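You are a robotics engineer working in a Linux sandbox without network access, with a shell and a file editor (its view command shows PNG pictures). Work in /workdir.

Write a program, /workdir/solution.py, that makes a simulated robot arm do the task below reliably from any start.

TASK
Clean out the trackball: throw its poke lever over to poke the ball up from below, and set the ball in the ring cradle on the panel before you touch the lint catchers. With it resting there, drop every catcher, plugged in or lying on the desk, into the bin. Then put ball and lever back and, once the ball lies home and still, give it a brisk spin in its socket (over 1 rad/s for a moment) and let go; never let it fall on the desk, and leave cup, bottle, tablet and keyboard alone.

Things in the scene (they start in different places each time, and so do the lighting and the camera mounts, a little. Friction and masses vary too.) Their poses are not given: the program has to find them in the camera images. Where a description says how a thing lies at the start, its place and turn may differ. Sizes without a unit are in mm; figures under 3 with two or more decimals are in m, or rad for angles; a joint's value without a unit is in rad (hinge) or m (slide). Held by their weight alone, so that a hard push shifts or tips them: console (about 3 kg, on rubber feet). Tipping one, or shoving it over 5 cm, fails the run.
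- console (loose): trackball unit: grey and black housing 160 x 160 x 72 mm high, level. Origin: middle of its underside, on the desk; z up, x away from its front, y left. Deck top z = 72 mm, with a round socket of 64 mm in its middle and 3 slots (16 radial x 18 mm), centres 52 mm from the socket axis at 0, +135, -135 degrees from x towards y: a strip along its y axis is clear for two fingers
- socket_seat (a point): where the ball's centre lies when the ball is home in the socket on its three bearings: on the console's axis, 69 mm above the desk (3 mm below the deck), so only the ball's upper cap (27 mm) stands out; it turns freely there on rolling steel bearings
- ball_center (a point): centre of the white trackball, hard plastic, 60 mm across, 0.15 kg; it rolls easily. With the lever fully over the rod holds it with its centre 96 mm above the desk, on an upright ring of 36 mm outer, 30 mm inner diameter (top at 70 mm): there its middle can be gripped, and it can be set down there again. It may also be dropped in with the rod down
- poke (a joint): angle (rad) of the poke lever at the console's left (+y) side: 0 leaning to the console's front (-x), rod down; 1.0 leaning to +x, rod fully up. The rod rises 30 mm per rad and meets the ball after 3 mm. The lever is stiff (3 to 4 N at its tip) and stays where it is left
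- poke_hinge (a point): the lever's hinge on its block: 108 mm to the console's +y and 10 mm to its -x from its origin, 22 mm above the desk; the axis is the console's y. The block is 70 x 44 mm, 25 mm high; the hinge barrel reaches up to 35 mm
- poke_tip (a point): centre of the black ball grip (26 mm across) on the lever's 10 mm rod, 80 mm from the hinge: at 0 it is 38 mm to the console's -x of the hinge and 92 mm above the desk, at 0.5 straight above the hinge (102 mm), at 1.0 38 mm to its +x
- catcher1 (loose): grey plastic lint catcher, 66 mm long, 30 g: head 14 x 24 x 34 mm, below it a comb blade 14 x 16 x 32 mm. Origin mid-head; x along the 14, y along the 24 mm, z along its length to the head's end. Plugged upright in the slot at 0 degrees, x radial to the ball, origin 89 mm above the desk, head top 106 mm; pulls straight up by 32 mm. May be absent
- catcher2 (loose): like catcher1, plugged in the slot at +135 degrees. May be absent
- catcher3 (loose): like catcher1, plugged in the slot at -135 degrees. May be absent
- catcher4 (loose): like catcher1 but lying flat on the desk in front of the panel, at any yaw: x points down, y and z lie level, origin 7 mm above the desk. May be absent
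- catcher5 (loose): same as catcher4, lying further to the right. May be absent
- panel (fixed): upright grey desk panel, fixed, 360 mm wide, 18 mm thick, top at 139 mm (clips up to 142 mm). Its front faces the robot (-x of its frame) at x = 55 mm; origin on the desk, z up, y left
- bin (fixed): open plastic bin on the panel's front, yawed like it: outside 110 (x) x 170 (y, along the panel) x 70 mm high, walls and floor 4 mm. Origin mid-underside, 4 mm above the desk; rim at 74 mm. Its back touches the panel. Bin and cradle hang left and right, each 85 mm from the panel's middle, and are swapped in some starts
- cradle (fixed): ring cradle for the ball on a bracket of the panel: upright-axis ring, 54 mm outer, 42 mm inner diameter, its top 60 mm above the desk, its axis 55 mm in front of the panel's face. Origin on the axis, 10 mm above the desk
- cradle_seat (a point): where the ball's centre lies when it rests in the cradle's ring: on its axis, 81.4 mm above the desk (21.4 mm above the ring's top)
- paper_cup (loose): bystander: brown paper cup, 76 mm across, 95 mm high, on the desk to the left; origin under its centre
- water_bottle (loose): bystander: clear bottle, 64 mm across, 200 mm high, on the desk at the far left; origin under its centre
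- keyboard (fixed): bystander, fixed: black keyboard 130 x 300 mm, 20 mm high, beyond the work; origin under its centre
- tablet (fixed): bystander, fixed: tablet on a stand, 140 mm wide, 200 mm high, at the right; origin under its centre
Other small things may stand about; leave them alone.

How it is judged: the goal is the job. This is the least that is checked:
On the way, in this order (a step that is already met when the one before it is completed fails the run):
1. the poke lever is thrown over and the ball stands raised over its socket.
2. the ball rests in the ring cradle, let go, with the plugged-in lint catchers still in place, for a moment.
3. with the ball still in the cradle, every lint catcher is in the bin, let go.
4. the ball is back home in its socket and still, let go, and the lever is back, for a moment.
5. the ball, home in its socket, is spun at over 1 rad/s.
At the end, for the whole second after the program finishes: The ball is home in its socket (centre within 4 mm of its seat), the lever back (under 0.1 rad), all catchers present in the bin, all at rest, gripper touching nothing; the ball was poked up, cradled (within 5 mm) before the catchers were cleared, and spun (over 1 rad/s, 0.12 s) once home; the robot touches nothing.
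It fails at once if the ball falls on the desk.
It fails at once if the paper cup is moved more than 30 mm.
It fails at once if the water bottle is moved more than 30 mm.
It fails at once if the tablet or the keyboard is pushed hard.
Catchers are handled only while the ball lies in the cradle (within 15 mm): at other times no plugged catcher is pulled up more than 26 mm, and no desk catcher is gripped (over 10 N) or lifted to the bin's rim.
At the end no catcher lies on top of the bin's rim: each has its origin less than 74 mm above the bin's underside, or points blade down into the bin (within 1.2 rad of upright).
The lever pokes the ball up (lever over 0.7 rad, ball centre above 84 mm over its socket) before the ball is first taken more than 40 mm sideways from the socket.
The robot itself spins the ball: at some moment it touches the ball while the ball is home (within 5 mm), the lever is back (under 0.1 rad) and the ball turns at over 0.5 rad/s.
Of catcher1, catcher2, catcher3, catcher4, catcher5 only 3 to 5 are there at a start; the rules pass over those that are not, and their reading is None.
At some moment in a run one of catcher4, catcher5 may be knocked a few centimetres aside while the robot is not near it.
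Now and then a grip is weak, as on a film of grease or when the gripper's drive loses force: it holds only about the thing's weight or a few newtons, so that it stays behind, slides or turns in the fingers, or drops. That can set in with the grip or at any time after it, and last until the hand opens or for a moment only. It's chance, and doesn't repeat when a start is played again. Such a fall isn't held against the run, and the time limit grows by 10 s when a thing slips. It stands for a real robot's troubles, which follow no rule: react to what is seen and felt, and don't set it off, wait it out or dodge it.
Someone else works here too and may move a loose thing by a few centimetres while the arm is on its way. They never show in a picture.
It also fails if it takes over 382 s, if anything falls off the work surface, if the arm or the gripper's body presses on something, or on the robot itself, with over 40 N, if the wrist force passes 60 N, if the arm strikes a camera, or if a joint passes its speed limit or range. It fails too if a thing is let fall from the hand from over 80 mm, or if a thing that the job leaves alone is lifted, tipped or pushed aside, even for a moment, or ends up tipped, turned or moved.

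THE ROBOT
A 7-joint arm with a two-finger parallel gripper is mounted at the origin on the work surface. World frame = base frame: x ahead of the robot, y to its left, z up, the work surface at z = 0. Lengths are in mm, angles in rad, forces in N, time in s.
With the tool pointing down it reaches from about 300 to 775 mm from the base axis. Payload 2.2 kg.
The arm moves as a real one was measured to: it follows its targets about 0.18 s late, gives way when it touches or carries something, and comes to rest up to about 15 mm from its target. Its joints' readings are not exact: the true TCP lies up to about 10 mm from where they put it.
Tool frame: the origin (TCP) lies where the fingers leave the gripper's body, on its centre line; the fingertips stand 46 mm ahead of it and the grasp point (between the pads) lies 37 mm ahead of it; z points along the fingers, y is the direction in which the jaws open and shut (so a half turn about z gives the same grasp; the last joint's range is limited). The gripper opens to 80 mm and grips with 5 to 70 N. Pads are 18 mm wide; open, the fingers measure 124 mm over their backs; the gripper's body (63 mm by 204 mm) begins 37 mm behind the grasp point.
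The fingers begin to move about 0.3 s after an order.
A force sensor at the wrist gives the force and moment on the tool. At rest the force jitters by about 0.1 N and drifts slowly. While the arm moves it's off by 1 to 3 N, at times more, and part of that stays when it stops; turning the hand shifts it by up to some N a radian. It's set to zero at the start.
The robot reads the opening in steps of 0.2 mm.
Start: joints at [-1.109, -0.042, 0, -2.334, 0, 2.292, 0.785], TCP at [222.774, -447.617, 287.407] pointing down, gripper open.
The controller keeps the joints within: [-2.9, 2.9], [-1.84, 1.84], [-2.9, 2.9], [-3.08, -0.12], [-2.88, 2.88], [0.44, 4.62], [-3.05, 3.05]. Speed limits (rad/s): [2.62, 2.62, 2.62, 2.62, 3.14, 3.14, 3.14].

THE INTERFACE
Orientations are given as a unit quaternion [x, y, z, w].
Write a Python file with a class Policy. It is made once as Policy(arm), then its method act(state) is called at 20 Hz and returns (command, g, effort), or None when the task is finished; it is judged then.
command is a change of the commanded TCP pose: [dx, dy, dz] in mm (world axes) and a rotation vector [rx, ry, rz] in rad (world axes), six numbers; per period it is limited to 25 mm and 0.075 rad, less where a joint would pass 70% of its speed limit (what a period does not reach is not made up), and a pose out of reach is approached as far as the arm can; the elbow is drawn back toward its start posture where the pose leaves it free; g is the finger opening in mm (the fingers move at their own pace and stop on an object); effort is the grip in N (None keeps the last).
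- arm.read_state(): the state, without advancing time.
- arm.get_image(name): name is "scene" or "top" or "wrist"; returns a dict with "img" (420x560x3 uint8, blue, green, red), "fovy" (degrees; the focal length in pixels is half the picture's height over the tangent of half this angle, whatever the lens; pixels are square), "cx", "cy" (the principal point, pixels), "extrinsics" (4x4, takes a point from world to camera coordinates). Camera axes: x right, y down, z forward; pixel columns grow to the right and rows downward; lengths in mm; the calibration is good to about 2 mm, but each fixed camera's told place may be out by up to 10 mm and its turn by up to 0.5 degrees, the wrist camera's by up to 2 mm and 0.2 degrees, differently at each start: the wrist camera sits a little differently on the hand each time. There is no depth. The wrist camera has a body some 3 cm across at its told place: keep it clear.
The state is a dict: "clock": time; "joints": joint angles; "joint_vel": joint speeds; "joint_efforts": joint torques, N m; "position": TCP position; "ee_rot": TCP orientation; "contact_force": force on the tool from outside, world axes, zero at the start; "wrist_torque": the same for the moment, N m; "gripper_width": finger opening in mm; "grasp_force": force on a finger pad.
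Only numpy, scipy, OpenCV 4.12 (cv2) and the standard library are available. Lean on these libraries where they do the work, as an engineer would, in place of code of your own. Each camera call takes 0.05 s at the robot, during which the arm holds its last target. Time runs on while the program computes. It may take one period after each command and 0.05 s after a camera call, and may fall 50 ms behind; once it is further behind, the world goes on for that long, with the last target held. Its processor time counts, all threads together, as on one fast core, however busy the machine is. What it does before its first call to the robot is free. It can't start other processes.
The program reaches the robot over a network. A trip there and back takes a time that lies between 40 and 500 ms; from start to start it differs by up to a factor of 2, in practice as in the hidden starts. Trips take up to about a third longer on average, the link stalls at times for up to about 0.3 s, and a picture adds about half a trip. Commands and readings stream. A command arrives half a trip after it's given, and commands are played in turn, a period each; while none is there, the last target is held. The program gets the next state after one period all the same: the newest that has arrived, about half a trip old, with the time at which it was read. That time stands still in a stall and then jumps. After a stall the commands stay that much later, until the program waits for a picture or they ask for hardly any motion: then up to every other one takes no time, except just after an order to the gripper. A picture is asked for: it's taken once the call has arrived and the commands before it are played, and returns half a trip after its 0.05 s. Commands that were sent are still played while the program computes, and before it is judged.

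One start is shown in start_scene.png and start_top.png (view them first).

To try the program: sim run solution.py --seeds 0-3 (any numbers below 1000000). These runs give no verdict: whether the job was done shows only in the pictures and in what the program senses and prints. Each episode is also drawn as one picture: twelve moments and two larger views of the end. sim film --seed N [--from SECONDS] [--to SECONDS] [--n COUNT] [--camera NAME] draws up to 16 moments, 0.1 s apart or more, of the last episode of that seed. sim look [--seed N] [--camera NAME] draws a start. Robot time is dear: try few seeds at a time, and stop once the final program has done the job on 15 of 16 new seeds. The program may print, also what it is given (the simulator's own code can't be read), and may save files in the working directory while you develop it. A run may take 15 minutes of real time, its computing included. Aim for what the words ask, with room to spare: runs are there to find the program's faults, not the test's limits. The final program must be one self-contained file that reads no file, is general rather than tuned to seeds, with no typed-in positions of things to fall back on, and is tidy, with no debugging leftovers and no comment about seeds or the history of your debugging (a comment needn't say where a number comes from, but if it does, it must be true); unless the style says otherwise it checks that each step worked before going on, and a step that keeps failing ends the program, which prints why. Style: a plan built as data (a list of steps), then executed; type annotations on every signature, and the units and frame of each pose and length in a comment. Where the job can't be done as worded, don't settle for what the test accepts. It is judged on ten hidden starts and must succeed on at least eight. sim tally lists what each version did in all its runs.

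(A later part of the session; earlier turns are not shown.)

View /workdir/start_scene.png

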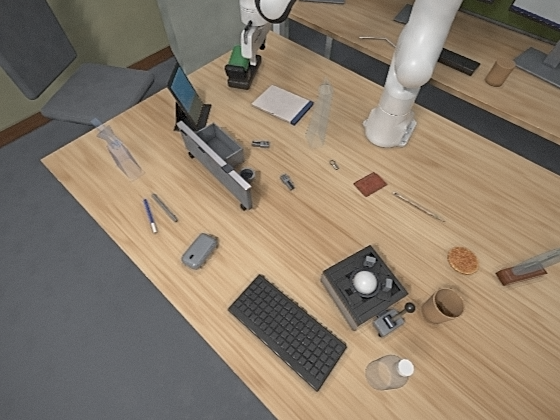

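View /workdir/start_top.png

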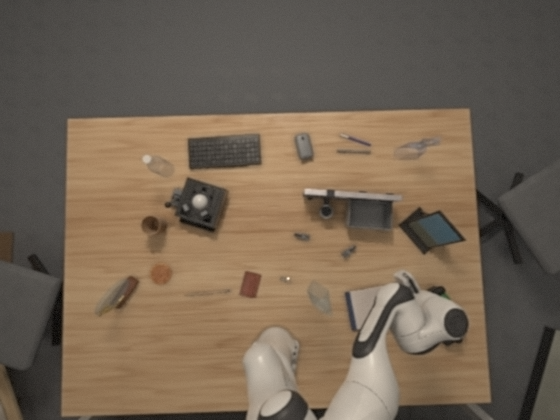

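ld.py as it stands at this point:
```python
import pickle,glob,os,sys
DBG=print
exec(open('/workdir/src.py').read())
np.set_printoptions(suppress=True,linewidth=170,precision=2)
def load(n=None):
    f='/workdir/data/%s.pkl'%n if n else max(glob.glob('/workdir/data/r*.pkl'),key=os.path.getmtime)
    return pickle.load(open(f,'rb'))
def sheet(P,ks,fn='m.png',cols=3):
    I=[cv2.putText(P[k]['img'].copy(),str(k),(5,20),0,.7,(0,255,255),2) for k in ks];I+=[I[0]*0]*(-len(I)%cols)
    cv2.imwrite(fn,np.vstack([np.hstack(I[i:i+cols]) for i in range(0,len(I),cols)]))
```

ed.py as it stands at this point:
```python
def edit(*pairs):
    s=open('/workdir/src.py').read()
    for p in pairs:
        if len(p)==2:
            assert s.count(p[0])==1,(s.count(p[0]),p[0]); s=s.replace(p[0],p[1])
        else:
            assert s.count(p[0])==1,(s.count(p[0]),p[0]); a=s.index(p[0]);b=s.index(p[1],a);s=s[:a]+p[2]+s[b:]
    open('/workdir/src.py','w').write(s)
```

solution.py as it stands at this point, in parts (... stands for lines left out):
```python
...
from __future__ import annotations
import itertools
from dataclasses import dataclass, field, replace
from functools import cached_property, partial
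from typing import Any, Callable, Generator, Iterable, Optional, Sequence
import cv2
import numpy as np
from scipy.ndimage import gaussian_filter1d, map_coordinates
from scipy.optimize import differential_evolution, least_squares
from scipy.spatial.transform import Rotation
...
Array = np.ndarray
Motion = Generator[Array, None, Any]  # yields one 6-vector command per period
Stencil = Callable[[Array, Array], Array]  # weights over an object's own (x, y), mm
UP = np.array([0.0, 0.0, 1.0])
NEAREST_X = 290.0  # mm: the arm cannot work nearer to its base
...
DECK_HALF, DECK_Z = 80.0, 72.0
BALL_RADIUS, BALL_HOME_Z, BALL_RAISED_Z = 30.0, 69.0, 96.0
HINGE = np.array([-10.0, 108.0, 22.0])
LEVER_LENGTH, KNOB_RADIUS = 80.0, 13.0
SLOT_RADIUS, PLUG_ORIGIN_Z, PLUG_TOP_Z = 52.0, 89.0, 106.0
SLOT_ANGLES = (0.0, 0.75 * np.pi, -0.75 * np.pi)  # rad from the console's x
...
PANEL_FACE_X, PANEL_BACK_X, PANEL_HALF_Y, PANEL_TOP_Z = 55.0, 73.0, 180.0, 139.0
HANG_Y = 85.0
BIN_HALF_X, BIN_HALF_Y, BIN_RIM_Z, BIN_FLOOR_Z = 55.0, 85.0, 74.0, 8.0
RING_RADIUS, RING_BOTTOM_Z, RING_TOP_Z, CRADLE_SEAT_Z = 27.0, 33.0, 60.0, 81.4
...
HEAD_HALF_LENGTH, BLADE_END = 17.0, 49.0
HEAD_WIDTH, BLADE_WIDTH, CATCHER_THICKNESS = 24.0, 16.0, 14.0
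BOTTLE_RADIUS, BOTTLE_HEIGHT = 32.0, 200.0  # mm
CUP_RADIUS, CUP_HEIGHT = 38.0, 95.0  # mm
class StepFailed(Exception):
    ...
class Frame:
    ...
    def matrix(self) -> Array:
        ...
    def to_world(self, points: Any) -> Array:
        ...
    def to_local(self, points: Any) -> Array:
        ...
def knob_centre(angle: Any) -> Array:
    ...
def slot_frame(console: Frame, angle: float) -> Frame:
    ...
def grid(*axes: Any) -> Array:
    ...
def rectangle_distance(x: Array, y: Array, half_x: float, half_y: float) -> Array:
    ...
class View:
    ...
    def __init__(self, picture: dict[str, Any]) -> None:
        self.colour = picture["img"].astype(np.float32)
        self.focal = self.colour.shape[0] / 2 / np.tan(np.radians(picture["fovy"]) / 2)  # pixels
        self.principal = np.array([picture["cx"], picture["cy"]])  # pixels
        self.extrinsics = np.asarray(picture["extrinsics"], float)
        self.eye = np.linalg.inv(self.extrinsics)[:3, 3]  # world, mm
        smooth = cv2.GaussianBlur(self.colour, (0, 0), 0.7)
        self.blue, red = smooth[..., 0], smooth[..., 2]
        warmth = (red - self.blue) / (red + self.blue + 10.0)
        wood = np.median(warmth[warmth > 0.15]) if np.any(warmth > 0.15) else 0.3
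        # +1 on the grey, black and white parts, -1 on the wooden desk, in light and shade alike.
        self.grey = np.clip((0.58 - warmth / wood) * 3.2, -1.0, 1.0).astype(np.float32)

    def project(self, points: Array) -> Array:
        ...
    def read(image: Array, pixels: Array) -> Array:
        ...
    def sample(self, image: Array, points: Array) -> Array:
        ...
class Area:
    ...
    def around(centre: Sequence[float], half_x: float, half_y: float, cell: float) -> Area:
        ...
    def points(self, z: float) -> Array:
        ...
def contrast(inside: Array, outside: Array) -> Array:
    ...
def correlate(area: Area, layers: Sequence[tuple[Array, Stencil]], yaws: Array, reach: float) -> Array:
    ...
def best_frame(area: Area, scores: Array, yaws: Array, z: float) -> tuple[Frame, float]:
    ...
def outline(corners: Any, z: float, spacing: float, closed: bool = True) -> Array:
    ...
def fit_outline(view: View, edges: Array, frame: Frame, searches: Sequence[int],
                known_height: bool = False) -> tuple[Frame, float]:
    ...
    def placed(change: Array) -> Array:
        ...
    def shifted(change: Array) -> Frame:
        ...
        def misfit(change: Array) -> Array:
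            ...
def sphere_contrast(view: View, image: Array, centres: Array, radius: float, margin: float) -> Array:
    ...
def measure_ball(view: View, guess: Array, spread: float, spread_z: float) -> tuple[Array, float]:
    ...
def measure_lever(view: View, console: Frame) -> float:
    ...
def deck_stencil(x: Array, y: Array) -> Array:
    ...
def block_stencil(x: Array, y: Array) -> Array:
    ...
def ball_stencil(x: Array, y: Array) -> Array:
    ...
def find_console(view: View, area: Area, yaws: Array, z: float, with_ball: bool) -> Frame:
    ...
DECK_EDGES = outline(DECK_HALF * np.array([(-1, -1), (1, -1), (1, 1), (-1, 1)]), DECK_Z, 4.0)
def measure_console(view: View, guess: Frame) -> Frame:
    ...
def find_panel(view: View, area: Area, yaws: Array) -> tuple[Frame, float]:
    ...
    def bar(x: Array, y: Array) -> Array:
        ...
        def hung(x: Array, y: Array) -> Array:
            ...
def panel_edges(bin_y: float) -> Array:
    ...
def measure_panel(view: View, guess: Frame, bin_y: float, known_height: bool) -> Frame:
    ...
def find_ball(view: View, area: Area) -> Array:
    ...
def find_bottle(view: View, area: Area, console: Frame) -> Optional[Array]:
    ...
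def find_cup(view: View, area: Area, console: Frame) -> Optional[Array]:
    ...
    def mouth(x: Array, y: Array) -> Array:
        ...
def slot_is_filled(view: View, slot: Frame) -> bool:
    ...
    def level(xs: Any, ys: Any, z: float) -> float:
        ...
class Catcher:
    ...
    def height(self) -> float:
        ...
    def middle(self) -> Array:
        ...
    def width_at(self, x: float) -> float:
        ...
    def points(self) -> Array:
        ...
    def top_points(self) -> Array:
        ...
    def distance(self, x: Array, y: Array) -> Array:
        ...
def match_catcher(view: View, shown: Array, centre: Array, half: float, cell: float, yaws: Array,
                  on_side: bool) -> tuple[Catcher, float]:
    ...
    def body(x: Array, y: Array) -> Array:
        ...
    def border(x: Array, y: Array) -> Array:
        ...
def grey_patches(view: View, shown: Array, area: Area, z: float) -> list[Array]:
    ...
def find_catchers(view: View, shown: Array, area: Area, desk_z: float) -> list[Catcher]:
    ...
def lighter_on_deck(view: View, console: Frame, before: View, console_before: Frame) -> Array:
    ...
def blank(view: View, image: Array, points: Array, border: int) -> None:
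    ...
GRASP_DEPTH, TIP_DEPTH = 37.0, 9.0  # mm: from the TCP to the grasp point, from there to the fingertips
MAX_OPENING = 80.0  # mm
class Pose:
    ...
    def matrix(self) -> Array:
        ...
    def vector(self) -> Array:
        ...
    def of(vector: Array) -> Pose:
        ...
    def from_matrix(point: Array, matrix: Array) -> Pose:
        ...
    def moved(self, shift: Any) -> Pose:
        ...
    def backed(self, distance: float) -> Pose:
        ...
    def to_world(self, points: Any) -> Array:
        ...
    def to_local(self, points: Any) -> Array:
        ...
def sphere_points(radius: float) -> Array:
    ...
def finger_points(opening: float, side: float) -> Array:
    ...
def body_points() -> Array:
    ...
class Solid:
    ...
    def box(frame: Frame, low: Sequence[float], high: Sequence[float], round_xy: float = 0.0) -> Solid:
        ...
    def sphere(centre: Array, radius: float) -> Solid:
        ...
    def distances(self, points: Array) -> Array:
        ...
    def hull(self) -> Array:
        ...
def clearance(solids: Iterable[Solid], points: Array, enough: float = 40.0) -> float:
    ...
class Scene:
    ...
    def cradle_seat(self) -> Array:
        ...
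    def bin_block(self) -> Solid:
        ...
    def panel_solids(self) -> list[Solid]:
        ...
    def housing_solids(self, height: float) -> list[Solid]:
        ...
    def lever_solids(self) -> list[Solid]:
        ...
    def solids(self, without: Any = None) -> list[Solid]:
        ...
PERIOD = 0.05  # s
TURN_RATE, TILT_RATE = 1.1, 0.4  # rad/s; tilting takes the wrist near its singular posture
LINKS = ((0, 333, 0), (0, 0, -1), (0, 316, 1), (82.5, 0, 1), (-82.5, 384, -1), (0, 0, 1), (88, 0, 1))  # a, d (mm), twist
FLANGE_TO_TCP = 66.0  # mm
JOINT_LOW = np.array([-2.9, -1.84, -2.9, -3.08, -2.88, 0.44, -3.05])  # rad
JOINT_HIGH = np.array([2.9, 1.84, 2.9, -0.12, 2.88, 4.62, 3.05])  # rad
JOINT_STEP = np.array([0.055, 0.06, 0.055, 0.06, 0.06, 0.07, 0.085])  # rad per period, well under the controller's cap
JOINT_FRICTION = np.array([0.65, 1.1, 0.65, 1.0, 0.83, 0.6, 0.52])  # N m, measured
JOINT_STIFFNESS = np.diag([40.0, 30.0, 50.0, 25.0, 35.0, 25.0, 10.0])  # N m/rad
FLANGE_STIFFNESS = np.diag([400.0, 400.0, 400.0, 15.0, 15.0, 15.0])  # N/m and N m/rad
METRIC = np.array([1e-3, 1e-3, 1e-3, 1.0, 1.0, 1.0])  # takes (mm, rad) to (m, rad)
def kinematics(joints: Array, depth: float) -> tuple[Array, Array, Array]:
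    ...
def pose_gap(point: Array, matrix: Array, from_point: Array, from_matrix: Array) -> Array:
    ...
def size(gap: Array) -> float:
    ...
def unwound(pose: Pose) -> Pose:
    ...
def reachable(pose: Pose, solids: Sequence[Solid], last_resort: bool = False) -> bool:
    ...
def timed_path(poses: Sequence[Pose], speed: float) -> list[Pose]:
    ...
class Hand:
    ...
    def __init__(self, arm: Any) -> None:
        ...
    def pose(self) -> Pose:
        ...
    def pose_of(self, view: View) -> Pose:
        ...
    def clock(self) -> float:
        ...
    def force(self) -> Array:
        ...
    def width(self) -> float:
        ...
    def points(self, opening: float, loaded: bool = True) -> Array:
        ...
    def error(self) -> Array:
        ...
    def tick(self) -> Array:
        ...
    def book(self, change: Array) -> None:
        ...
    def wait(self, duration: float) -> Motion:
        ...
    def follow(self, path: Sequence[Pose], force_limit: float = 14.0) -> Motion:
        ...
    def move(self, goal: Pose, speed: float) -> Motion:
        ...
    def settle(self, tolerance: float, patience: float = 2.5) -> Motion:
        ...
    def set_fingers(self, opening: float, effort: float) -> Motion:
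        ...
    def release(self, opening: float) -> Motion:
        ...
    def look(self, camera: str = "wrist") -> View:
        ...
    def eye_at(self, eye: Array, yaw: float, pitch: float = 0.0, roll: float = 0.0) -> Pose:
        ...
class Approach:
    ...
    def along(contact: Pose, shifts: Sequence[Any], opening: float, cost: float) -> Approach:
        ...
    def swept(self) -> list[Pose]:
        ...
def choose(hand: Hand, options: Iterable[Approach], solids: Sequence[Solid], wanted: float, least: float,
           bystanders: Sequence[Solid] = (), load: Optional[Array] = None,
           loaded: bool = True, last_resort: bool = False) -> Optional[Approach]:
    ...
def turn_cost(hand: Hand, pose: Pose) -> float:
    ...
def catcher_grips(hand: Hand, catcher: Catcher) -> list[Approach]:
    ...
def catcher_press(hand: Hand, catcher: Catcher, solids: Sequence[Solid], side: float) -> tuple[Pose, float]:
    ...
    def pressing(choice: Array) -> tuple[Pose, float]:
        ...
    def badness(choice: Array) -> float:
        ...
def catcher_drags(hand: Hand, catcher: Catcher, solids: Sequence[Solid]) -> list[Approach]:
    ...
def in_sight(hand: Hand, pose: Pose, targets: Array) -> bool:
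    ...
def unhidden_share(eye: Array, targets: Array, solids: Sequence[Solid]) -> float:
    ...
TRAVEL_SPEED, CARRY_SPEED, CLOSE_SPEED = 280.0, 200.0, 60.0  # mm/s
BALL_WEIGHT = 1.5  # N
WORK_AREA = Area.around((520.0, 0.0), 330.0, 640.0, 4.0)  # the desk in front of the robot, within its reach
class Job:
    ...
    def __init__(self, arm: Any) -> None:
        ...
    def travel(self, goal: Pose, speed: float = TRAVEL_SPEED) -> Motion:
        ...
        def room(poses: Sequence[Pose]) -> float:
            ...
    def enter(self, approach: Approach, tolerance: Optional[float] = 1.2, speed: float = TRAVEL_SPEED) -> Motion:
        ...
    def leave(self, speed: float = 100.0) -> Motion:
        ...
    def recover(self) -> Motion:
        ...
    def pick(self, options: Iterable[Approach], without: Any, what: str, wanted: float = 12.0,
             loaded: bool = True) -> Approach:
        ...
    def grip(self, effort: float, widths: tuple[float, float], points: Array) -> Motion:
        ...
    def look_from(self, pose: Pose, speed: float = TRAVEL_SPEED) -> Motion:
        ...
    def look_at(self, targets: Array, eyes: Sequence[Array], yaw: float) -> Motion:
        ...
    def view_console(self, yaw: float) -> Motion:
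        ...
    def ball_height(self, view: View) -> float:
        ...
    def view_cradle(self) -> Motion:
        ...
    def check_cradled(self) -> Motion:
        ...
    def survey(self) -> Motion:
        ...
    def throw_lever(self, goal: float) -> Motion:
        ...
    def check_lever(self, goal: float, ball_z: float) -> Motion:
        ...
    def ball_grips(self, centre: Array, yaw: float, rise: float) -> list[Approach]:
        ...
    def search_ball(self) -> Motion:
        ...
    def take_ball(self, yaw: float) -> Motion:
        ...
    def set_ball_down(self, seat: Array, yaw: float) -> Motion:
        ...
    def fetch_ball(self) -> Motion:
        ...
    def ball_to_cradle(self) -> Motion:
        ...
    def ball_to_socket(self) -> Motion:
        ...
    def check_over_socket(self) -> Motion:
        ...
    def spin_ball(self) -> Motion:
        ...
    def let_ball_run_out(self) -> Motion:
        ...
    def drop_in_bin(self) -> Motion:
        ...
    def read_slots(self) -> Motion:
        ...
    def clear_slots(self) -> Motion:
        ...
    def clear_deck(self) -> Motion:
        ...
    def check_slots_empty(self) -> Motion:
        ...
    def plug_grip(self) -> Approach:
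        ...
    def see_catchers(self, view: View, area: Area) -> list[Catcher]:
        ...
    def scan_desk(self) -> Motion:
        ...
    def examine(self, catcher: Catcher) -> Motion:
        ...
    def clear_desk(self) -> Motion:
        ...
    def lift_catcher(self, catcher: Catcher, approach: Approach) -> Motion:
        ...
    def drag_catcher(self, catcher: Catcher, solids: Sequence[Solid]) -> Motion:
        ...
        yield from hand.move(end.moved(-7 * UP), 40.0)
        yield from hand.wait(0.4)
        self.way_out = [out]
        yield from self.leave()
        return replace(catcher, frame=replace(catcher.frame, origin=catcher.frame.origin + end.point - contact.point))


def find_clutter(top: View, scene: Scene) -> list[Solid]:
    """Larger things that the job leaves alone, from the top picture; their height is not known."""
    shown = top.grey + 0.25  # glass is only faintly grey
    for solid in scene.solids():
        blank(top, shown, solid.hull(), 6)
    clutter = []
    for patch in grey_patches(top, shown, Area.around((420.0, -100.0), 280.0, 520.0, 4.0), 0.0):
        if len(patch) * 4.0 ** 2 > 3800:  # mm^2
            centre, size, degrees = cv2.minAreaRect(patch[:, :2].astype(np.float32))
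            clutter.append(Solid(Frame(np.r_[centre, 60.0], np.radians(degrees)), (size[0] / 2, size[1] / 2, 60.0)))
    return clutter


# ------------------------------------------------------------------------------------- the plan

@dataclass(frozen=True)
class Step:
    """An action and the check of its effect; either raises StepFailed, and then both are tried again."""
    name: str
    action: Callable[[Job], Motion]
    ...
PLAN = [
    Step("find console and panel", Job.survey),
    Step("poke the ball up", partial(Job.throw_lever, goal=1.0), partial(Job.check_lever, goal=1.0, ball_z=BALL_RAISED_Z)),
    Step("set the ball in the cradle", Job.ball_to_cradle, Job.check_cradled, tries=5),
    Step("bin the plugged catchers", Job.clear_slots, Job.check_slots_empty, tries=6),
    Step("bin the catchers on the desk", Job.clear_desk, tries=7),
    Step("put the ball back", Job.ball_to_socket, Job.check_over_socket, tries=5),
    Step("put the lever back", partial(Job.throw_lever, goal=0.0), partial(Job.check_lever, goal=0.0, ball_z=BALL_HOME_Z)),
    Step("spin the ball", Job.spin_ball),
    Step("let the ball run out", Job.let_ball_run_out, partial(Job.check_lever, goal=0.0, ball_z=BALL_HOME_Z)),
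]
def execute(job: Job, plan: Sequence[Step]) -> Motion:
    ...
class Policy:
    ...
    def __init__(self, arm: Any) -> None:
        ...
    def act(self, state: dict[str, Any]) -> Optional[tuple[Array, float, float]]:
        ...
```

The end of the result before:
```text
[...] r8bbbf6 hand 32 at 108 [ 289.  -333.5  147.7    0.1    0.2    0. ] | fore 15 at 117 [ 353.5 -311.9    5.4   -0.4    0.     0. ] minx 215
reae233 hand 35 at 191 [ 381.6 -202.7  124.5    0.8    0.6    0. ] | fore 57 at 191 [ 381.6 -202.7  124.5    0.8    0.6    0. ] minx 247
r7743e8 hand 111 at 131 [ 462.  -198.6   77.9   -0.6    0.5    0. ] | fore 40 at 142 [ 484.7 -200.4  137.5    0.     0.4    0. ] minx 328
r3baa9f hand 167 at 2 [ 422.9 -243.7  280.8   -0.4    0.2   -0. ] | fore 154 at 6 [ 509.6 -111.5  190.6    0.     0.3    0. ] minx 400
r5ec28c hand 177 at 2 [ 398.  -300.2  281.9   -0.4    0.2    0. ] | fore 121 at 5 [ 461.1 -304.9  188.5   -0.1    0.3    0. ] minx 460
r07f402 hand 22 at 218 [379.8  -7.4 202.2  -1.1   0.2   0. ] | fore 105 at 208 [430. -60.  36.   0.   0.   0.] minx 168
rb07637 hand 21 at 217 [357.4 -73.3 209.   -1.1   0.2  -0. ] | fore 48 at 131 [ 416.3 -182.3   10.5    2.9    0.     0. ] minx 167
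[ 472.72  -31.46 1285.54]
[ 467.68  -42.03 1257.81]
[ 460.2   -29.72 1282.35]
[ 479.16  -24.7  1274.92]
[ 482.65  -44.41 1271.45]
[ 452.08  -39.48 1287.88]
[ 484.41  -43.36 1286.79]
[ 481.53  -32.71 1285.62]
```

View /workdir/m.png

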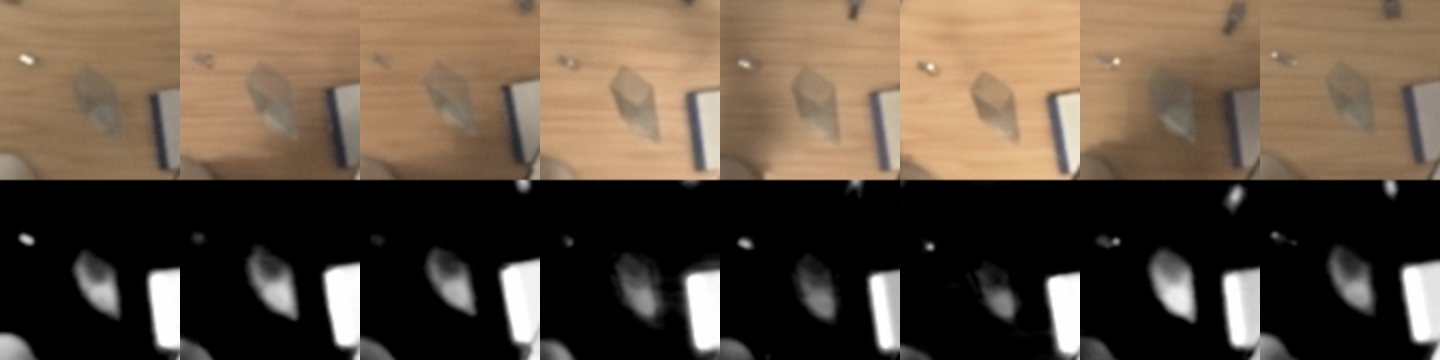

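```bash
cd /workdir && ls data | grep -v '^r' | head -40; cat probe0.py | head -40
```

View /workdir/start_scene.png

```text
p0_1799223505158.pkl
p0_1799223505455.pkl
p0_1799223754382.pkl
p0_1799223754891.pkl
p0_1799223754959.pkl
p0_1799223755003.pkl
p0_1799223758283.pkl
p0_1799223758321.pkl
p0_1799223759165.pkl
p0_1799223759456.pkl
p0_1799223762268.pkl
p0_1799223762558.pkl
p0_1799223763424.pkl
p0_1799223765029.pkl
p0_1799223766949.pkl
p0_1799223767252.pkl
p0_1799223768289.pkl
p0_1799223769872.pkl
p0_1799223771519.pkl
p0_1799223772353.pkl
p0_1799223772967.pkl
p0_1799223774717.pkl
p0_1799223776199.pkl
p0_1799223776980.pkl
p0_1799223777834.pkl
p0_1799223779272.pkl
p1_1799223665164.pkl
p1_1799223709111.pkl
p2_1799223879830.pkl
p3_1799224403890.pkl
import numpy as np, pickle, time, os
class Policy:
    def __init__(s, arm):
        s.arm=arm
    def act(s, st):
        np.set_printoptions(precision=3,suppress=True)
        d={'state':st}
        for n in ('top','scene','wrist'):
            d[n]=s.arm.get_image(n)
            print(n,{k:v for k,v in d[n].items() if k!='img'}, s.arm.read_state()['clock'])
        print(st, os.getcwd())
        pickle.dump(d,open('/workdir/data/p0_%d.pkl'%(time.time()*1000),'wb'))
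        return None
```

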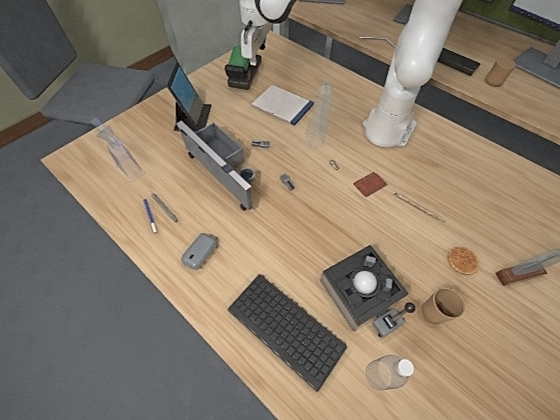

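```bash
cd /workdir && cat > t13.py <<'E'
from ld import *
import time
I=[]
for f in sorted(glob.glob('data/p0_*.pkl')):
    d=pickle.load(open(f,'rb'));top,side=View(d['top']),View(d['scene'])
    console = find_console(top, WORK_AREA, np.arange(-1.4, 1.41, 0.07), 0.0, True)
    panel, bin_y = find_panel(top, WORK_AREA, np.arange(-0.7, 0.71, 0.035))
    scene=Scene(console, panel, bin_y, find_bottle(top, WORK_AREA, console),find_cup(top, WORK_AREA, console), console.to_world([0, 0, BALL_HOME_Z]))
    t=time.time();cl=find_clutter(top,side,scene);t=time.time()-t
    print('%.2f'%t,[(np.round(c.frame.origin[:2]).astype(int).tolist(),np.round(c.half).astype(int).tolist()) for c in cl])
    a=d['top']['img'].copy();b=d['scene']['img'].copy()
    for im,v in((a,top),(b,side)):
        for c in cl: cv2.polylines(im,[cv2.convexHull(v.project(c.hull()).round().astype(np.int32))],True,(0,255,0),1)
    I.append(np.hstack([a[150:400,200:560],b[0:250,120:460]]))
I=I[2::2]
cv2.imwrite('m.png',np.vstack([np.hstack(I[i:i+2]) for i in range(0,12,2)]))
E
python3 - <<'E'
from ed import edit
edit(('def find_clutter(','# ------------------------------------------------------------------------------------- the plan','''def find_clutter(top: View, side: View, scene: Scene) -> list[Solid]:
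    """Boxes around the larger unlisted things, as high as they stand out from the wood in both pictures."""
    above, aside = (view.grey + 0.7 for view in (top, side))  # glass is only faintly grey
    aside = cv2.dilate(aside, np.ones((7, 7)))  # the two cameras disagree by a few pixels
    for solid in scene.solids():
        blank(top, above, solid.hull(), 6)
    clutter, levels = [], np.arange(0.0, 300.0, 10.0)  # mm
    for patch in grey_patches(top, above, Area.around((420.0, -100.0), 300.0, 520.0, 4.0), 0.0):
        if len(patch) * 4.0 ** 2 < 3800:  # mm^2: no larger than two catchers
            continue
        columns = patch[:, None] + levels[:, None] * UP
        filled = (top.sample(above, columns) > 0) & (side.sample(aside, columns) > 0)
        heights = 10.0 * np.cumprod(filled, axis=1).sum(1)
        foot = patch[heights > 0]
        if len(foot):
            centre, sides, degrees = cv2.minAreaRect(foot[:, :2].astype(np.float32))
            half = np.r_[sides, heights.max() + 20.0] / 2
            clutter.append(Solid(Frame(np.r_[centre, half[2]], np.radians(degrees)), half))
    DBG('clutter', [(np.round(c.frame.origin), np.round(c.half)) for c in clutter])
    return clutter


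'''))
E
sed -i 's/^DBG=print/DBG=print if not os.environ.get("Q") else lambda *a:0/' ld.py; Q=1 python3 t13.py
```

View /workdir/m.png

```text
0.02 [([188, -444], [176, 68, 160]), ([175, -176], [67, 37, 160]), ([433, -598], [70, 57, 160])]
0.02 [([178, -450], [58, 170, 160]), ([172, -181], [60, 43, 160]), ([440, -576], [84, 44, 160])]
0.02 [([184, -456], [64, 164, 160]), ([176, -190], [46, 56, 160]), ([442, -584], [36, 78, 160])]
0.03 [([182, -448], [62, 172, 160]), ([182, -186], [70, 40, 160]), ([448, -578], [42, 80, 160])]
0.02 [([178, -448], [172, 58, 160]), ([170, -180], [36, 50, 160]), ([424, -576], [44, 80, 160])]
0.02 [([182, -450], [62, 170, 160]), ([171, -187], [63, 35, 160]), ([430, -576], [44, 86, 160])]
0.02 [([180, -452], [60, 168, 160]), ([175, -193], [69, 42, 160]), ([440, -576], [84, 44, 160])]
0.02 [([182, -456], [164, 62, 160]), ([162, -192], [36, 42, 150]), ([430, -584], [36, 62, 160])]
0.02 [([184, -450], [64, 170, 160]), ([170, -197], [59, 38, 150]), ([436, -578], [42, 80, 160])]
0.02 [([182, -448], [172, 62, 160]), ([179, -179], [64, 42, 160]), ([448, -572], [48, 84, 160])]
0.02 [([182, -450], [170, 62, 160]), ([178, -180], [48, 58, 160]), ([432, -605], [72, 52, 160])]
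0.02 [([194, -452], [74, 168, 160]), ([424, -580], [40, 84, 160])]
0.03 [([186, -446], [174, 66, 160]), ([179, -175], [69, 45, 160]), ([438, -568], [98, 52, 160])]
0.02 [([182, -448], [172, 62, 160]), ([179, -180], [68, 39, 160]), ([444, -576], [44, 80, 160])]
0.02 [([186, -448], [66, 172, 160]), ([175, -178], [65, 41, 160]), ([440, -574], [46, 84, 160])]
0.03 [([182, -448], [172, 62, 160]), ([178, -185], [70, 41, 160]), ([440, -576], [44, 84, 160])]
0.03 [([180, -454], [60, 166, 160]), ([180, -188], [48, 60, 155]), ([424, -570], [50, 100, 160])]
0.02 [([186, -446], [66, 174, 160]), ([167, -182], [61, 33, 155]), ([424, -574], [46, 80, 160])]
0.02 [([184, -446], [174, 64, 160]), ([176, -176], [40, 56, 155]), ([438, -600], [70, 55, 160])]
0.03 [([180, -446], [174, 60, 160]), ([186, -176], [48, 66, 160]), ([450, -564], [56, 98, 160])]
0.02 [([198, -454], [78, 166, 160]), ([428, -584], [36, 84, 160])]
0.03 [([184, -448], [172, 64, 160]), ([178, -180], [72, 38, 160]), ([446, -574], [46, 82, 160])]
0.03 [([178, -452], [58, 168, 160]), ([178, -186], [46, 58, 160]), ([436, -574], [46, 84, 160])]
0.03 [([176, -452], [56, 168, 160]), ([180, -190], [46, 60, 160]), ([436, -582], [38, 84, 160])]
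0.02 [([184, -446], [174, 64, 160]), ([170, -177], [65, 36, 160]), ([436, -600], [70, 53, 160])]
0.02 [([178, -452], [58, 168, 160]), ([174, -188], [44, 54, 160]), ([432, -580], [40, 80, 160])]
```

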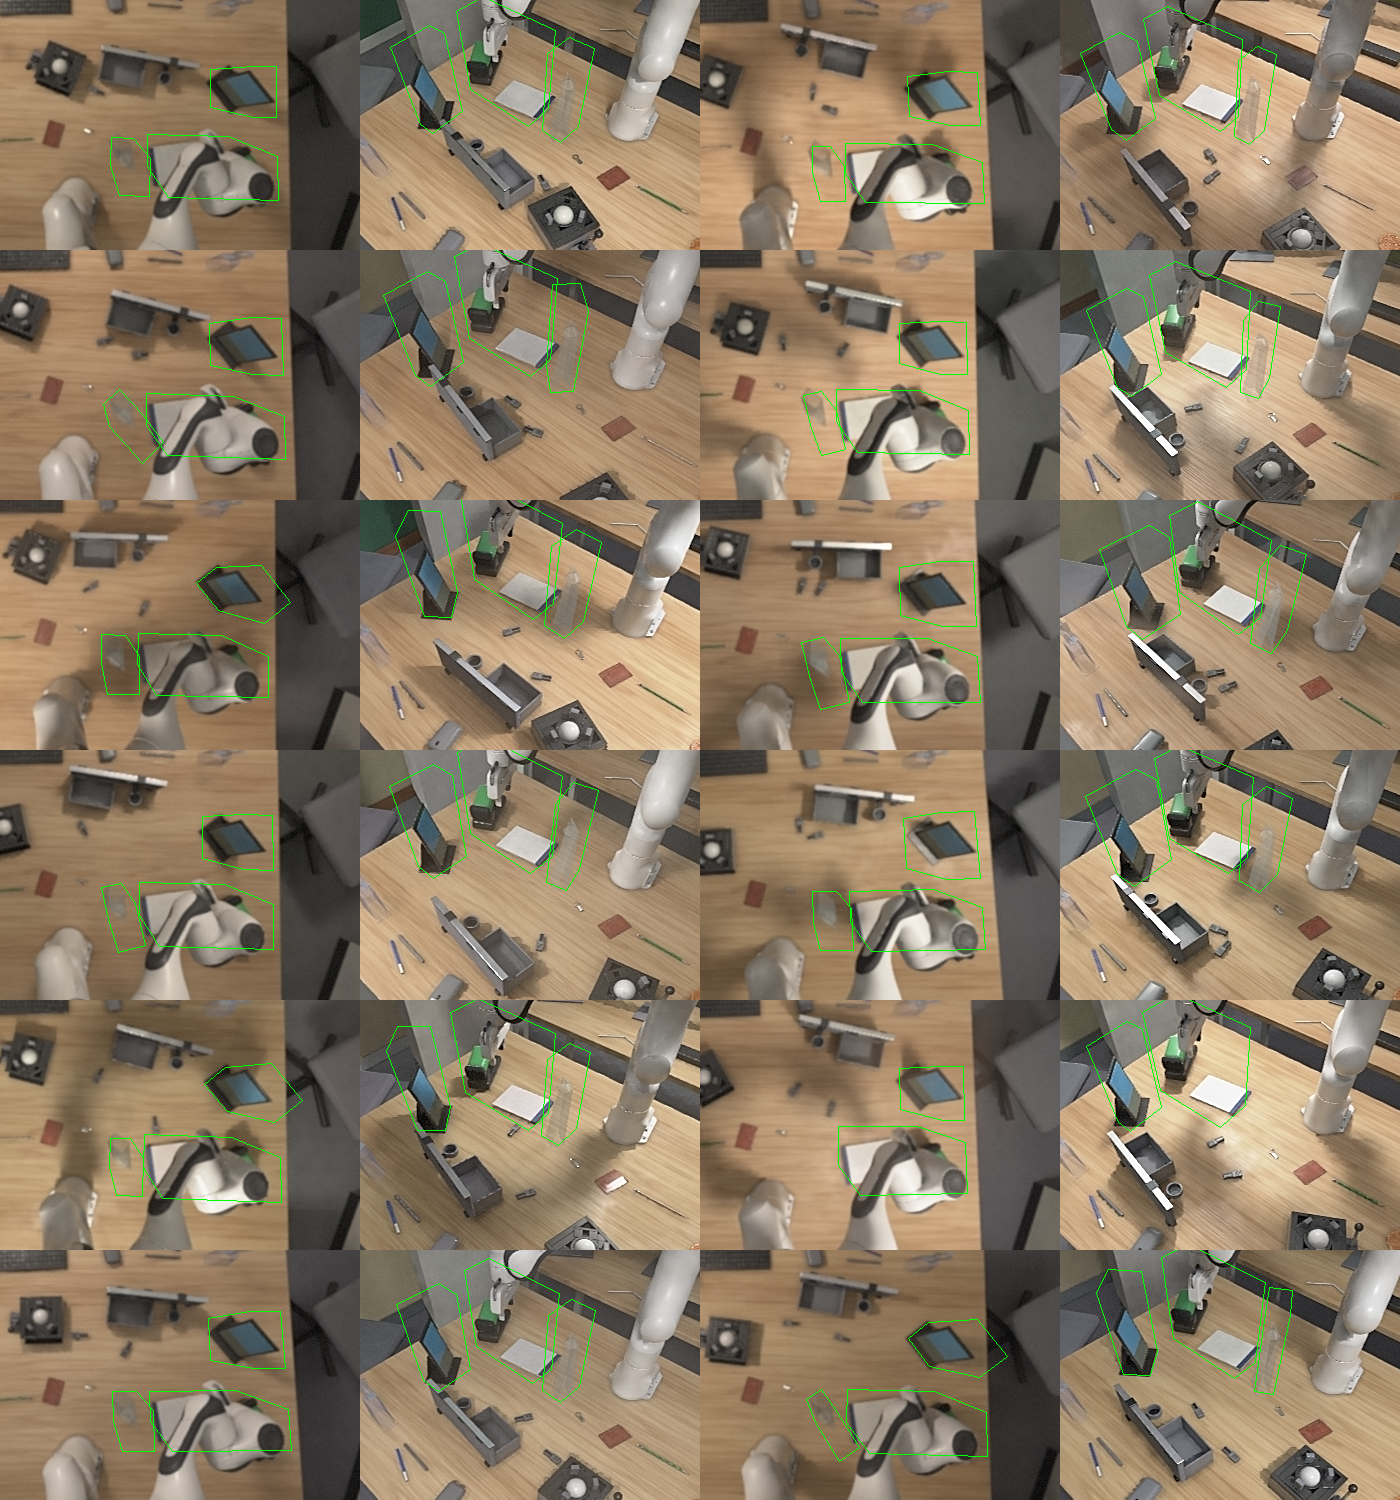

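```bash
cd /workdir && cat > t14.py <<'E'
from ld import *
I=[]
for f in sorted(glob.glob('data/p0_*.pkl')):
    d=pickle.load(open(f,'rb'));top,side=View(d['top']),View(d['scene'])
    A=Area.around((300.,-330.),200.,270.,4.);base=A.points(0.)
    lv=np.arange(0,300,10.);cols=base[:,:,None]+lv[:,None]*UP
    a=top.grey+float(sys.argv[1]);b=cv2.dilate(side.grey+float(sys.argv[2]),np.ones((int(sys.argv[3]),)*2))
    filled=(top.sample(a,cols)>0)&(side.sample(b,cols)>0)
    h=10*np.cumprod(filled,2).sum(2)
    im=cv2.applyColorMap((h*.85).astype(np.uint8),cv2.COLORMAP_JET)[::-1,::-1]
    I.append(cv2.resize(im,None,fx=1.7,fy=1.7,interpolation=0))
    m=(np.abs(base[...,0]-185)<70)&(np.abs(base[...,1]+180)<70);k=m&(h>140)
    print(h[m].max(),k.sum(),base[k].mean(0)[:2] if k.any() else None,(m&(h>0)).sum())
I+=[I[0]*0]*4
cv2.imwrite('m.png',np.vstack([np.hstack(I[i:i+6]) for i in range(0,30,6)]))
E
Q=1 python3 t14.py .8 .6 3
```

View /workdir/m.png

```text
290 284 [ 191.62 -167.45] 457
290 178 [ 175.42 -181.08] 384
280 298 [ 189.33 -182.86] 521
300 272 [ 198.4  -169.13] 532
280 107 [ 172.07 -178.5 ] 318
290 161 [ 176.92 -180.84] 323
300 286 [ 187.33 -179.68] 516
260 77 [ 168.1  -188.26] 219
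270 287 [ 186.75 -187.44] 534
290 195 [ 184.57 -176.14] 419
290 388 [ 190.56 -172.68] 602
30 0 None 64
300 354 [ 193.56 -171.63] 554
300 293 [ 196.29 -170.91] 507
300 313 [ 188.7  -172.98] 519
300 332 [ 194.6  -175.13] 578
280 383 [ 189.35 -178.41] 638
280 210 [ 171.2 -177.2] 335
270 180 [ 184.62 -172.62] 363
300 310 [ 193.03 -174.93] 552
160 13 [ 166.15 -235.08] 172
300 274 [ 193.81 -173.01] 483
300 317 [ 186.03 -175.37] 545
300 296 [ 187.47 -181.55] 524
300 239 [ 185.47 -168.23] 397
280 253 [ 183.15 -182.43] 454
```

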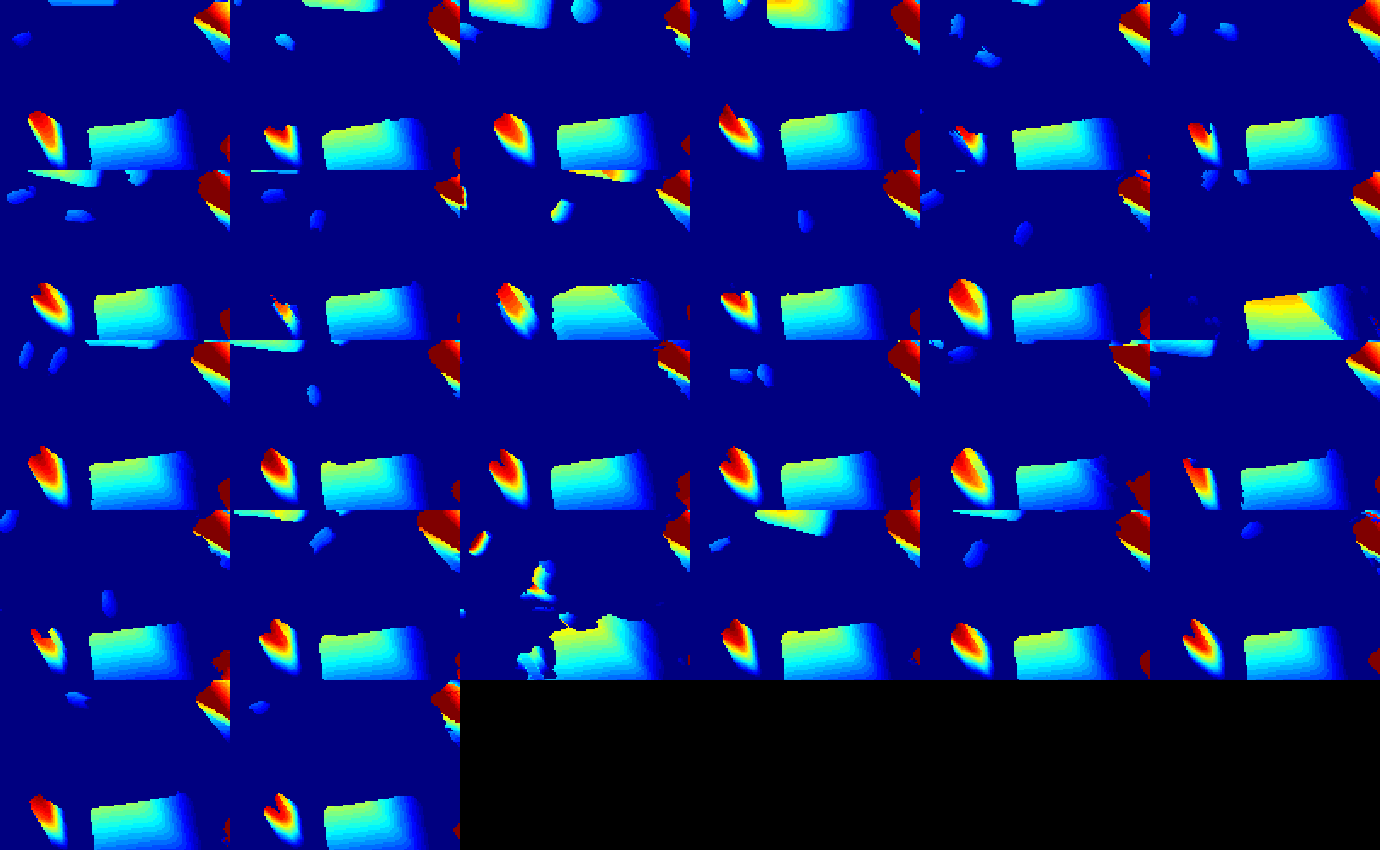

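```bash
cd /workdir && python3 - <<'E'
from ed import edit
edit(('''        warmth = (red - self.blue) / (red + self.blue + 10.0)
''','''        warmth = self.warmth = (red - self.blue) / (red + self.blue + 10.0)
'''))
s=open('t14.py').read()
s=s.replace("a=top.grey+float(sys.argv[1]);b=cv2.dilate(side.grey+float(sys.argv[2])","a=float(sys.argv[1])-rel(top);b=cv2.dilate(float(sys.argv[2])-rel(side)")
s=s.replace("I=[]\n","""I=[]
def rel(v):
    w=(v.grey<-0.6).astype(np.float32)
    return v.warmth/((cv2.blur(v.warmth*w,(51,51))+1e-3)/(cv2.blur(w,(51,51))+3e-3))
""",1)
open('t14.py','w').write(s)
E
Q=1 python3 t14.py .87 .82 3
```

View /workdir/m.png

```text
300 328 [ 192.15 -167.54] 494
300 251 [ 181.23 -178.39] 466
300 353 [ 192.39 -181.35] 589
300 268 [ 197.87 -169.24] 528
70 0 None 112
300 235 [ 183.83 -180.68] 409
300 300 [ 186.48 -179.45] 528
250 13 [ 163.38 -187.38] 147
270 159 [ 181.03 -187.37] 352
300 287 [ 195.34 -171.6 ] 519
300 416 [ 190.61 -173.11] 625
0 0 None 0
300 379 [ 193.21 -171.43] 573
300 313 [ 195.92 -170.71] 529
300 354 [ 188.82 -172.79] 555
300 322 [ 194.06 -175.11] 562
290 398 [ 188.33 -179.31] 645
300 236 [ 173.41 -174.44] 367
280 161 [ 180.67 -174.26] 332
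300 322 [ 193.32 -174.34] 565
0 0 None 0
300 319 [ 194.88 -172.43] 539
300 338 [ 186.96 -175.2 ] 574
300 314 [ 185.8  -181.82] 531
300 275 [ 186.5  -167.87] 440
290 266 [ 184.32 -181.76] 476
```

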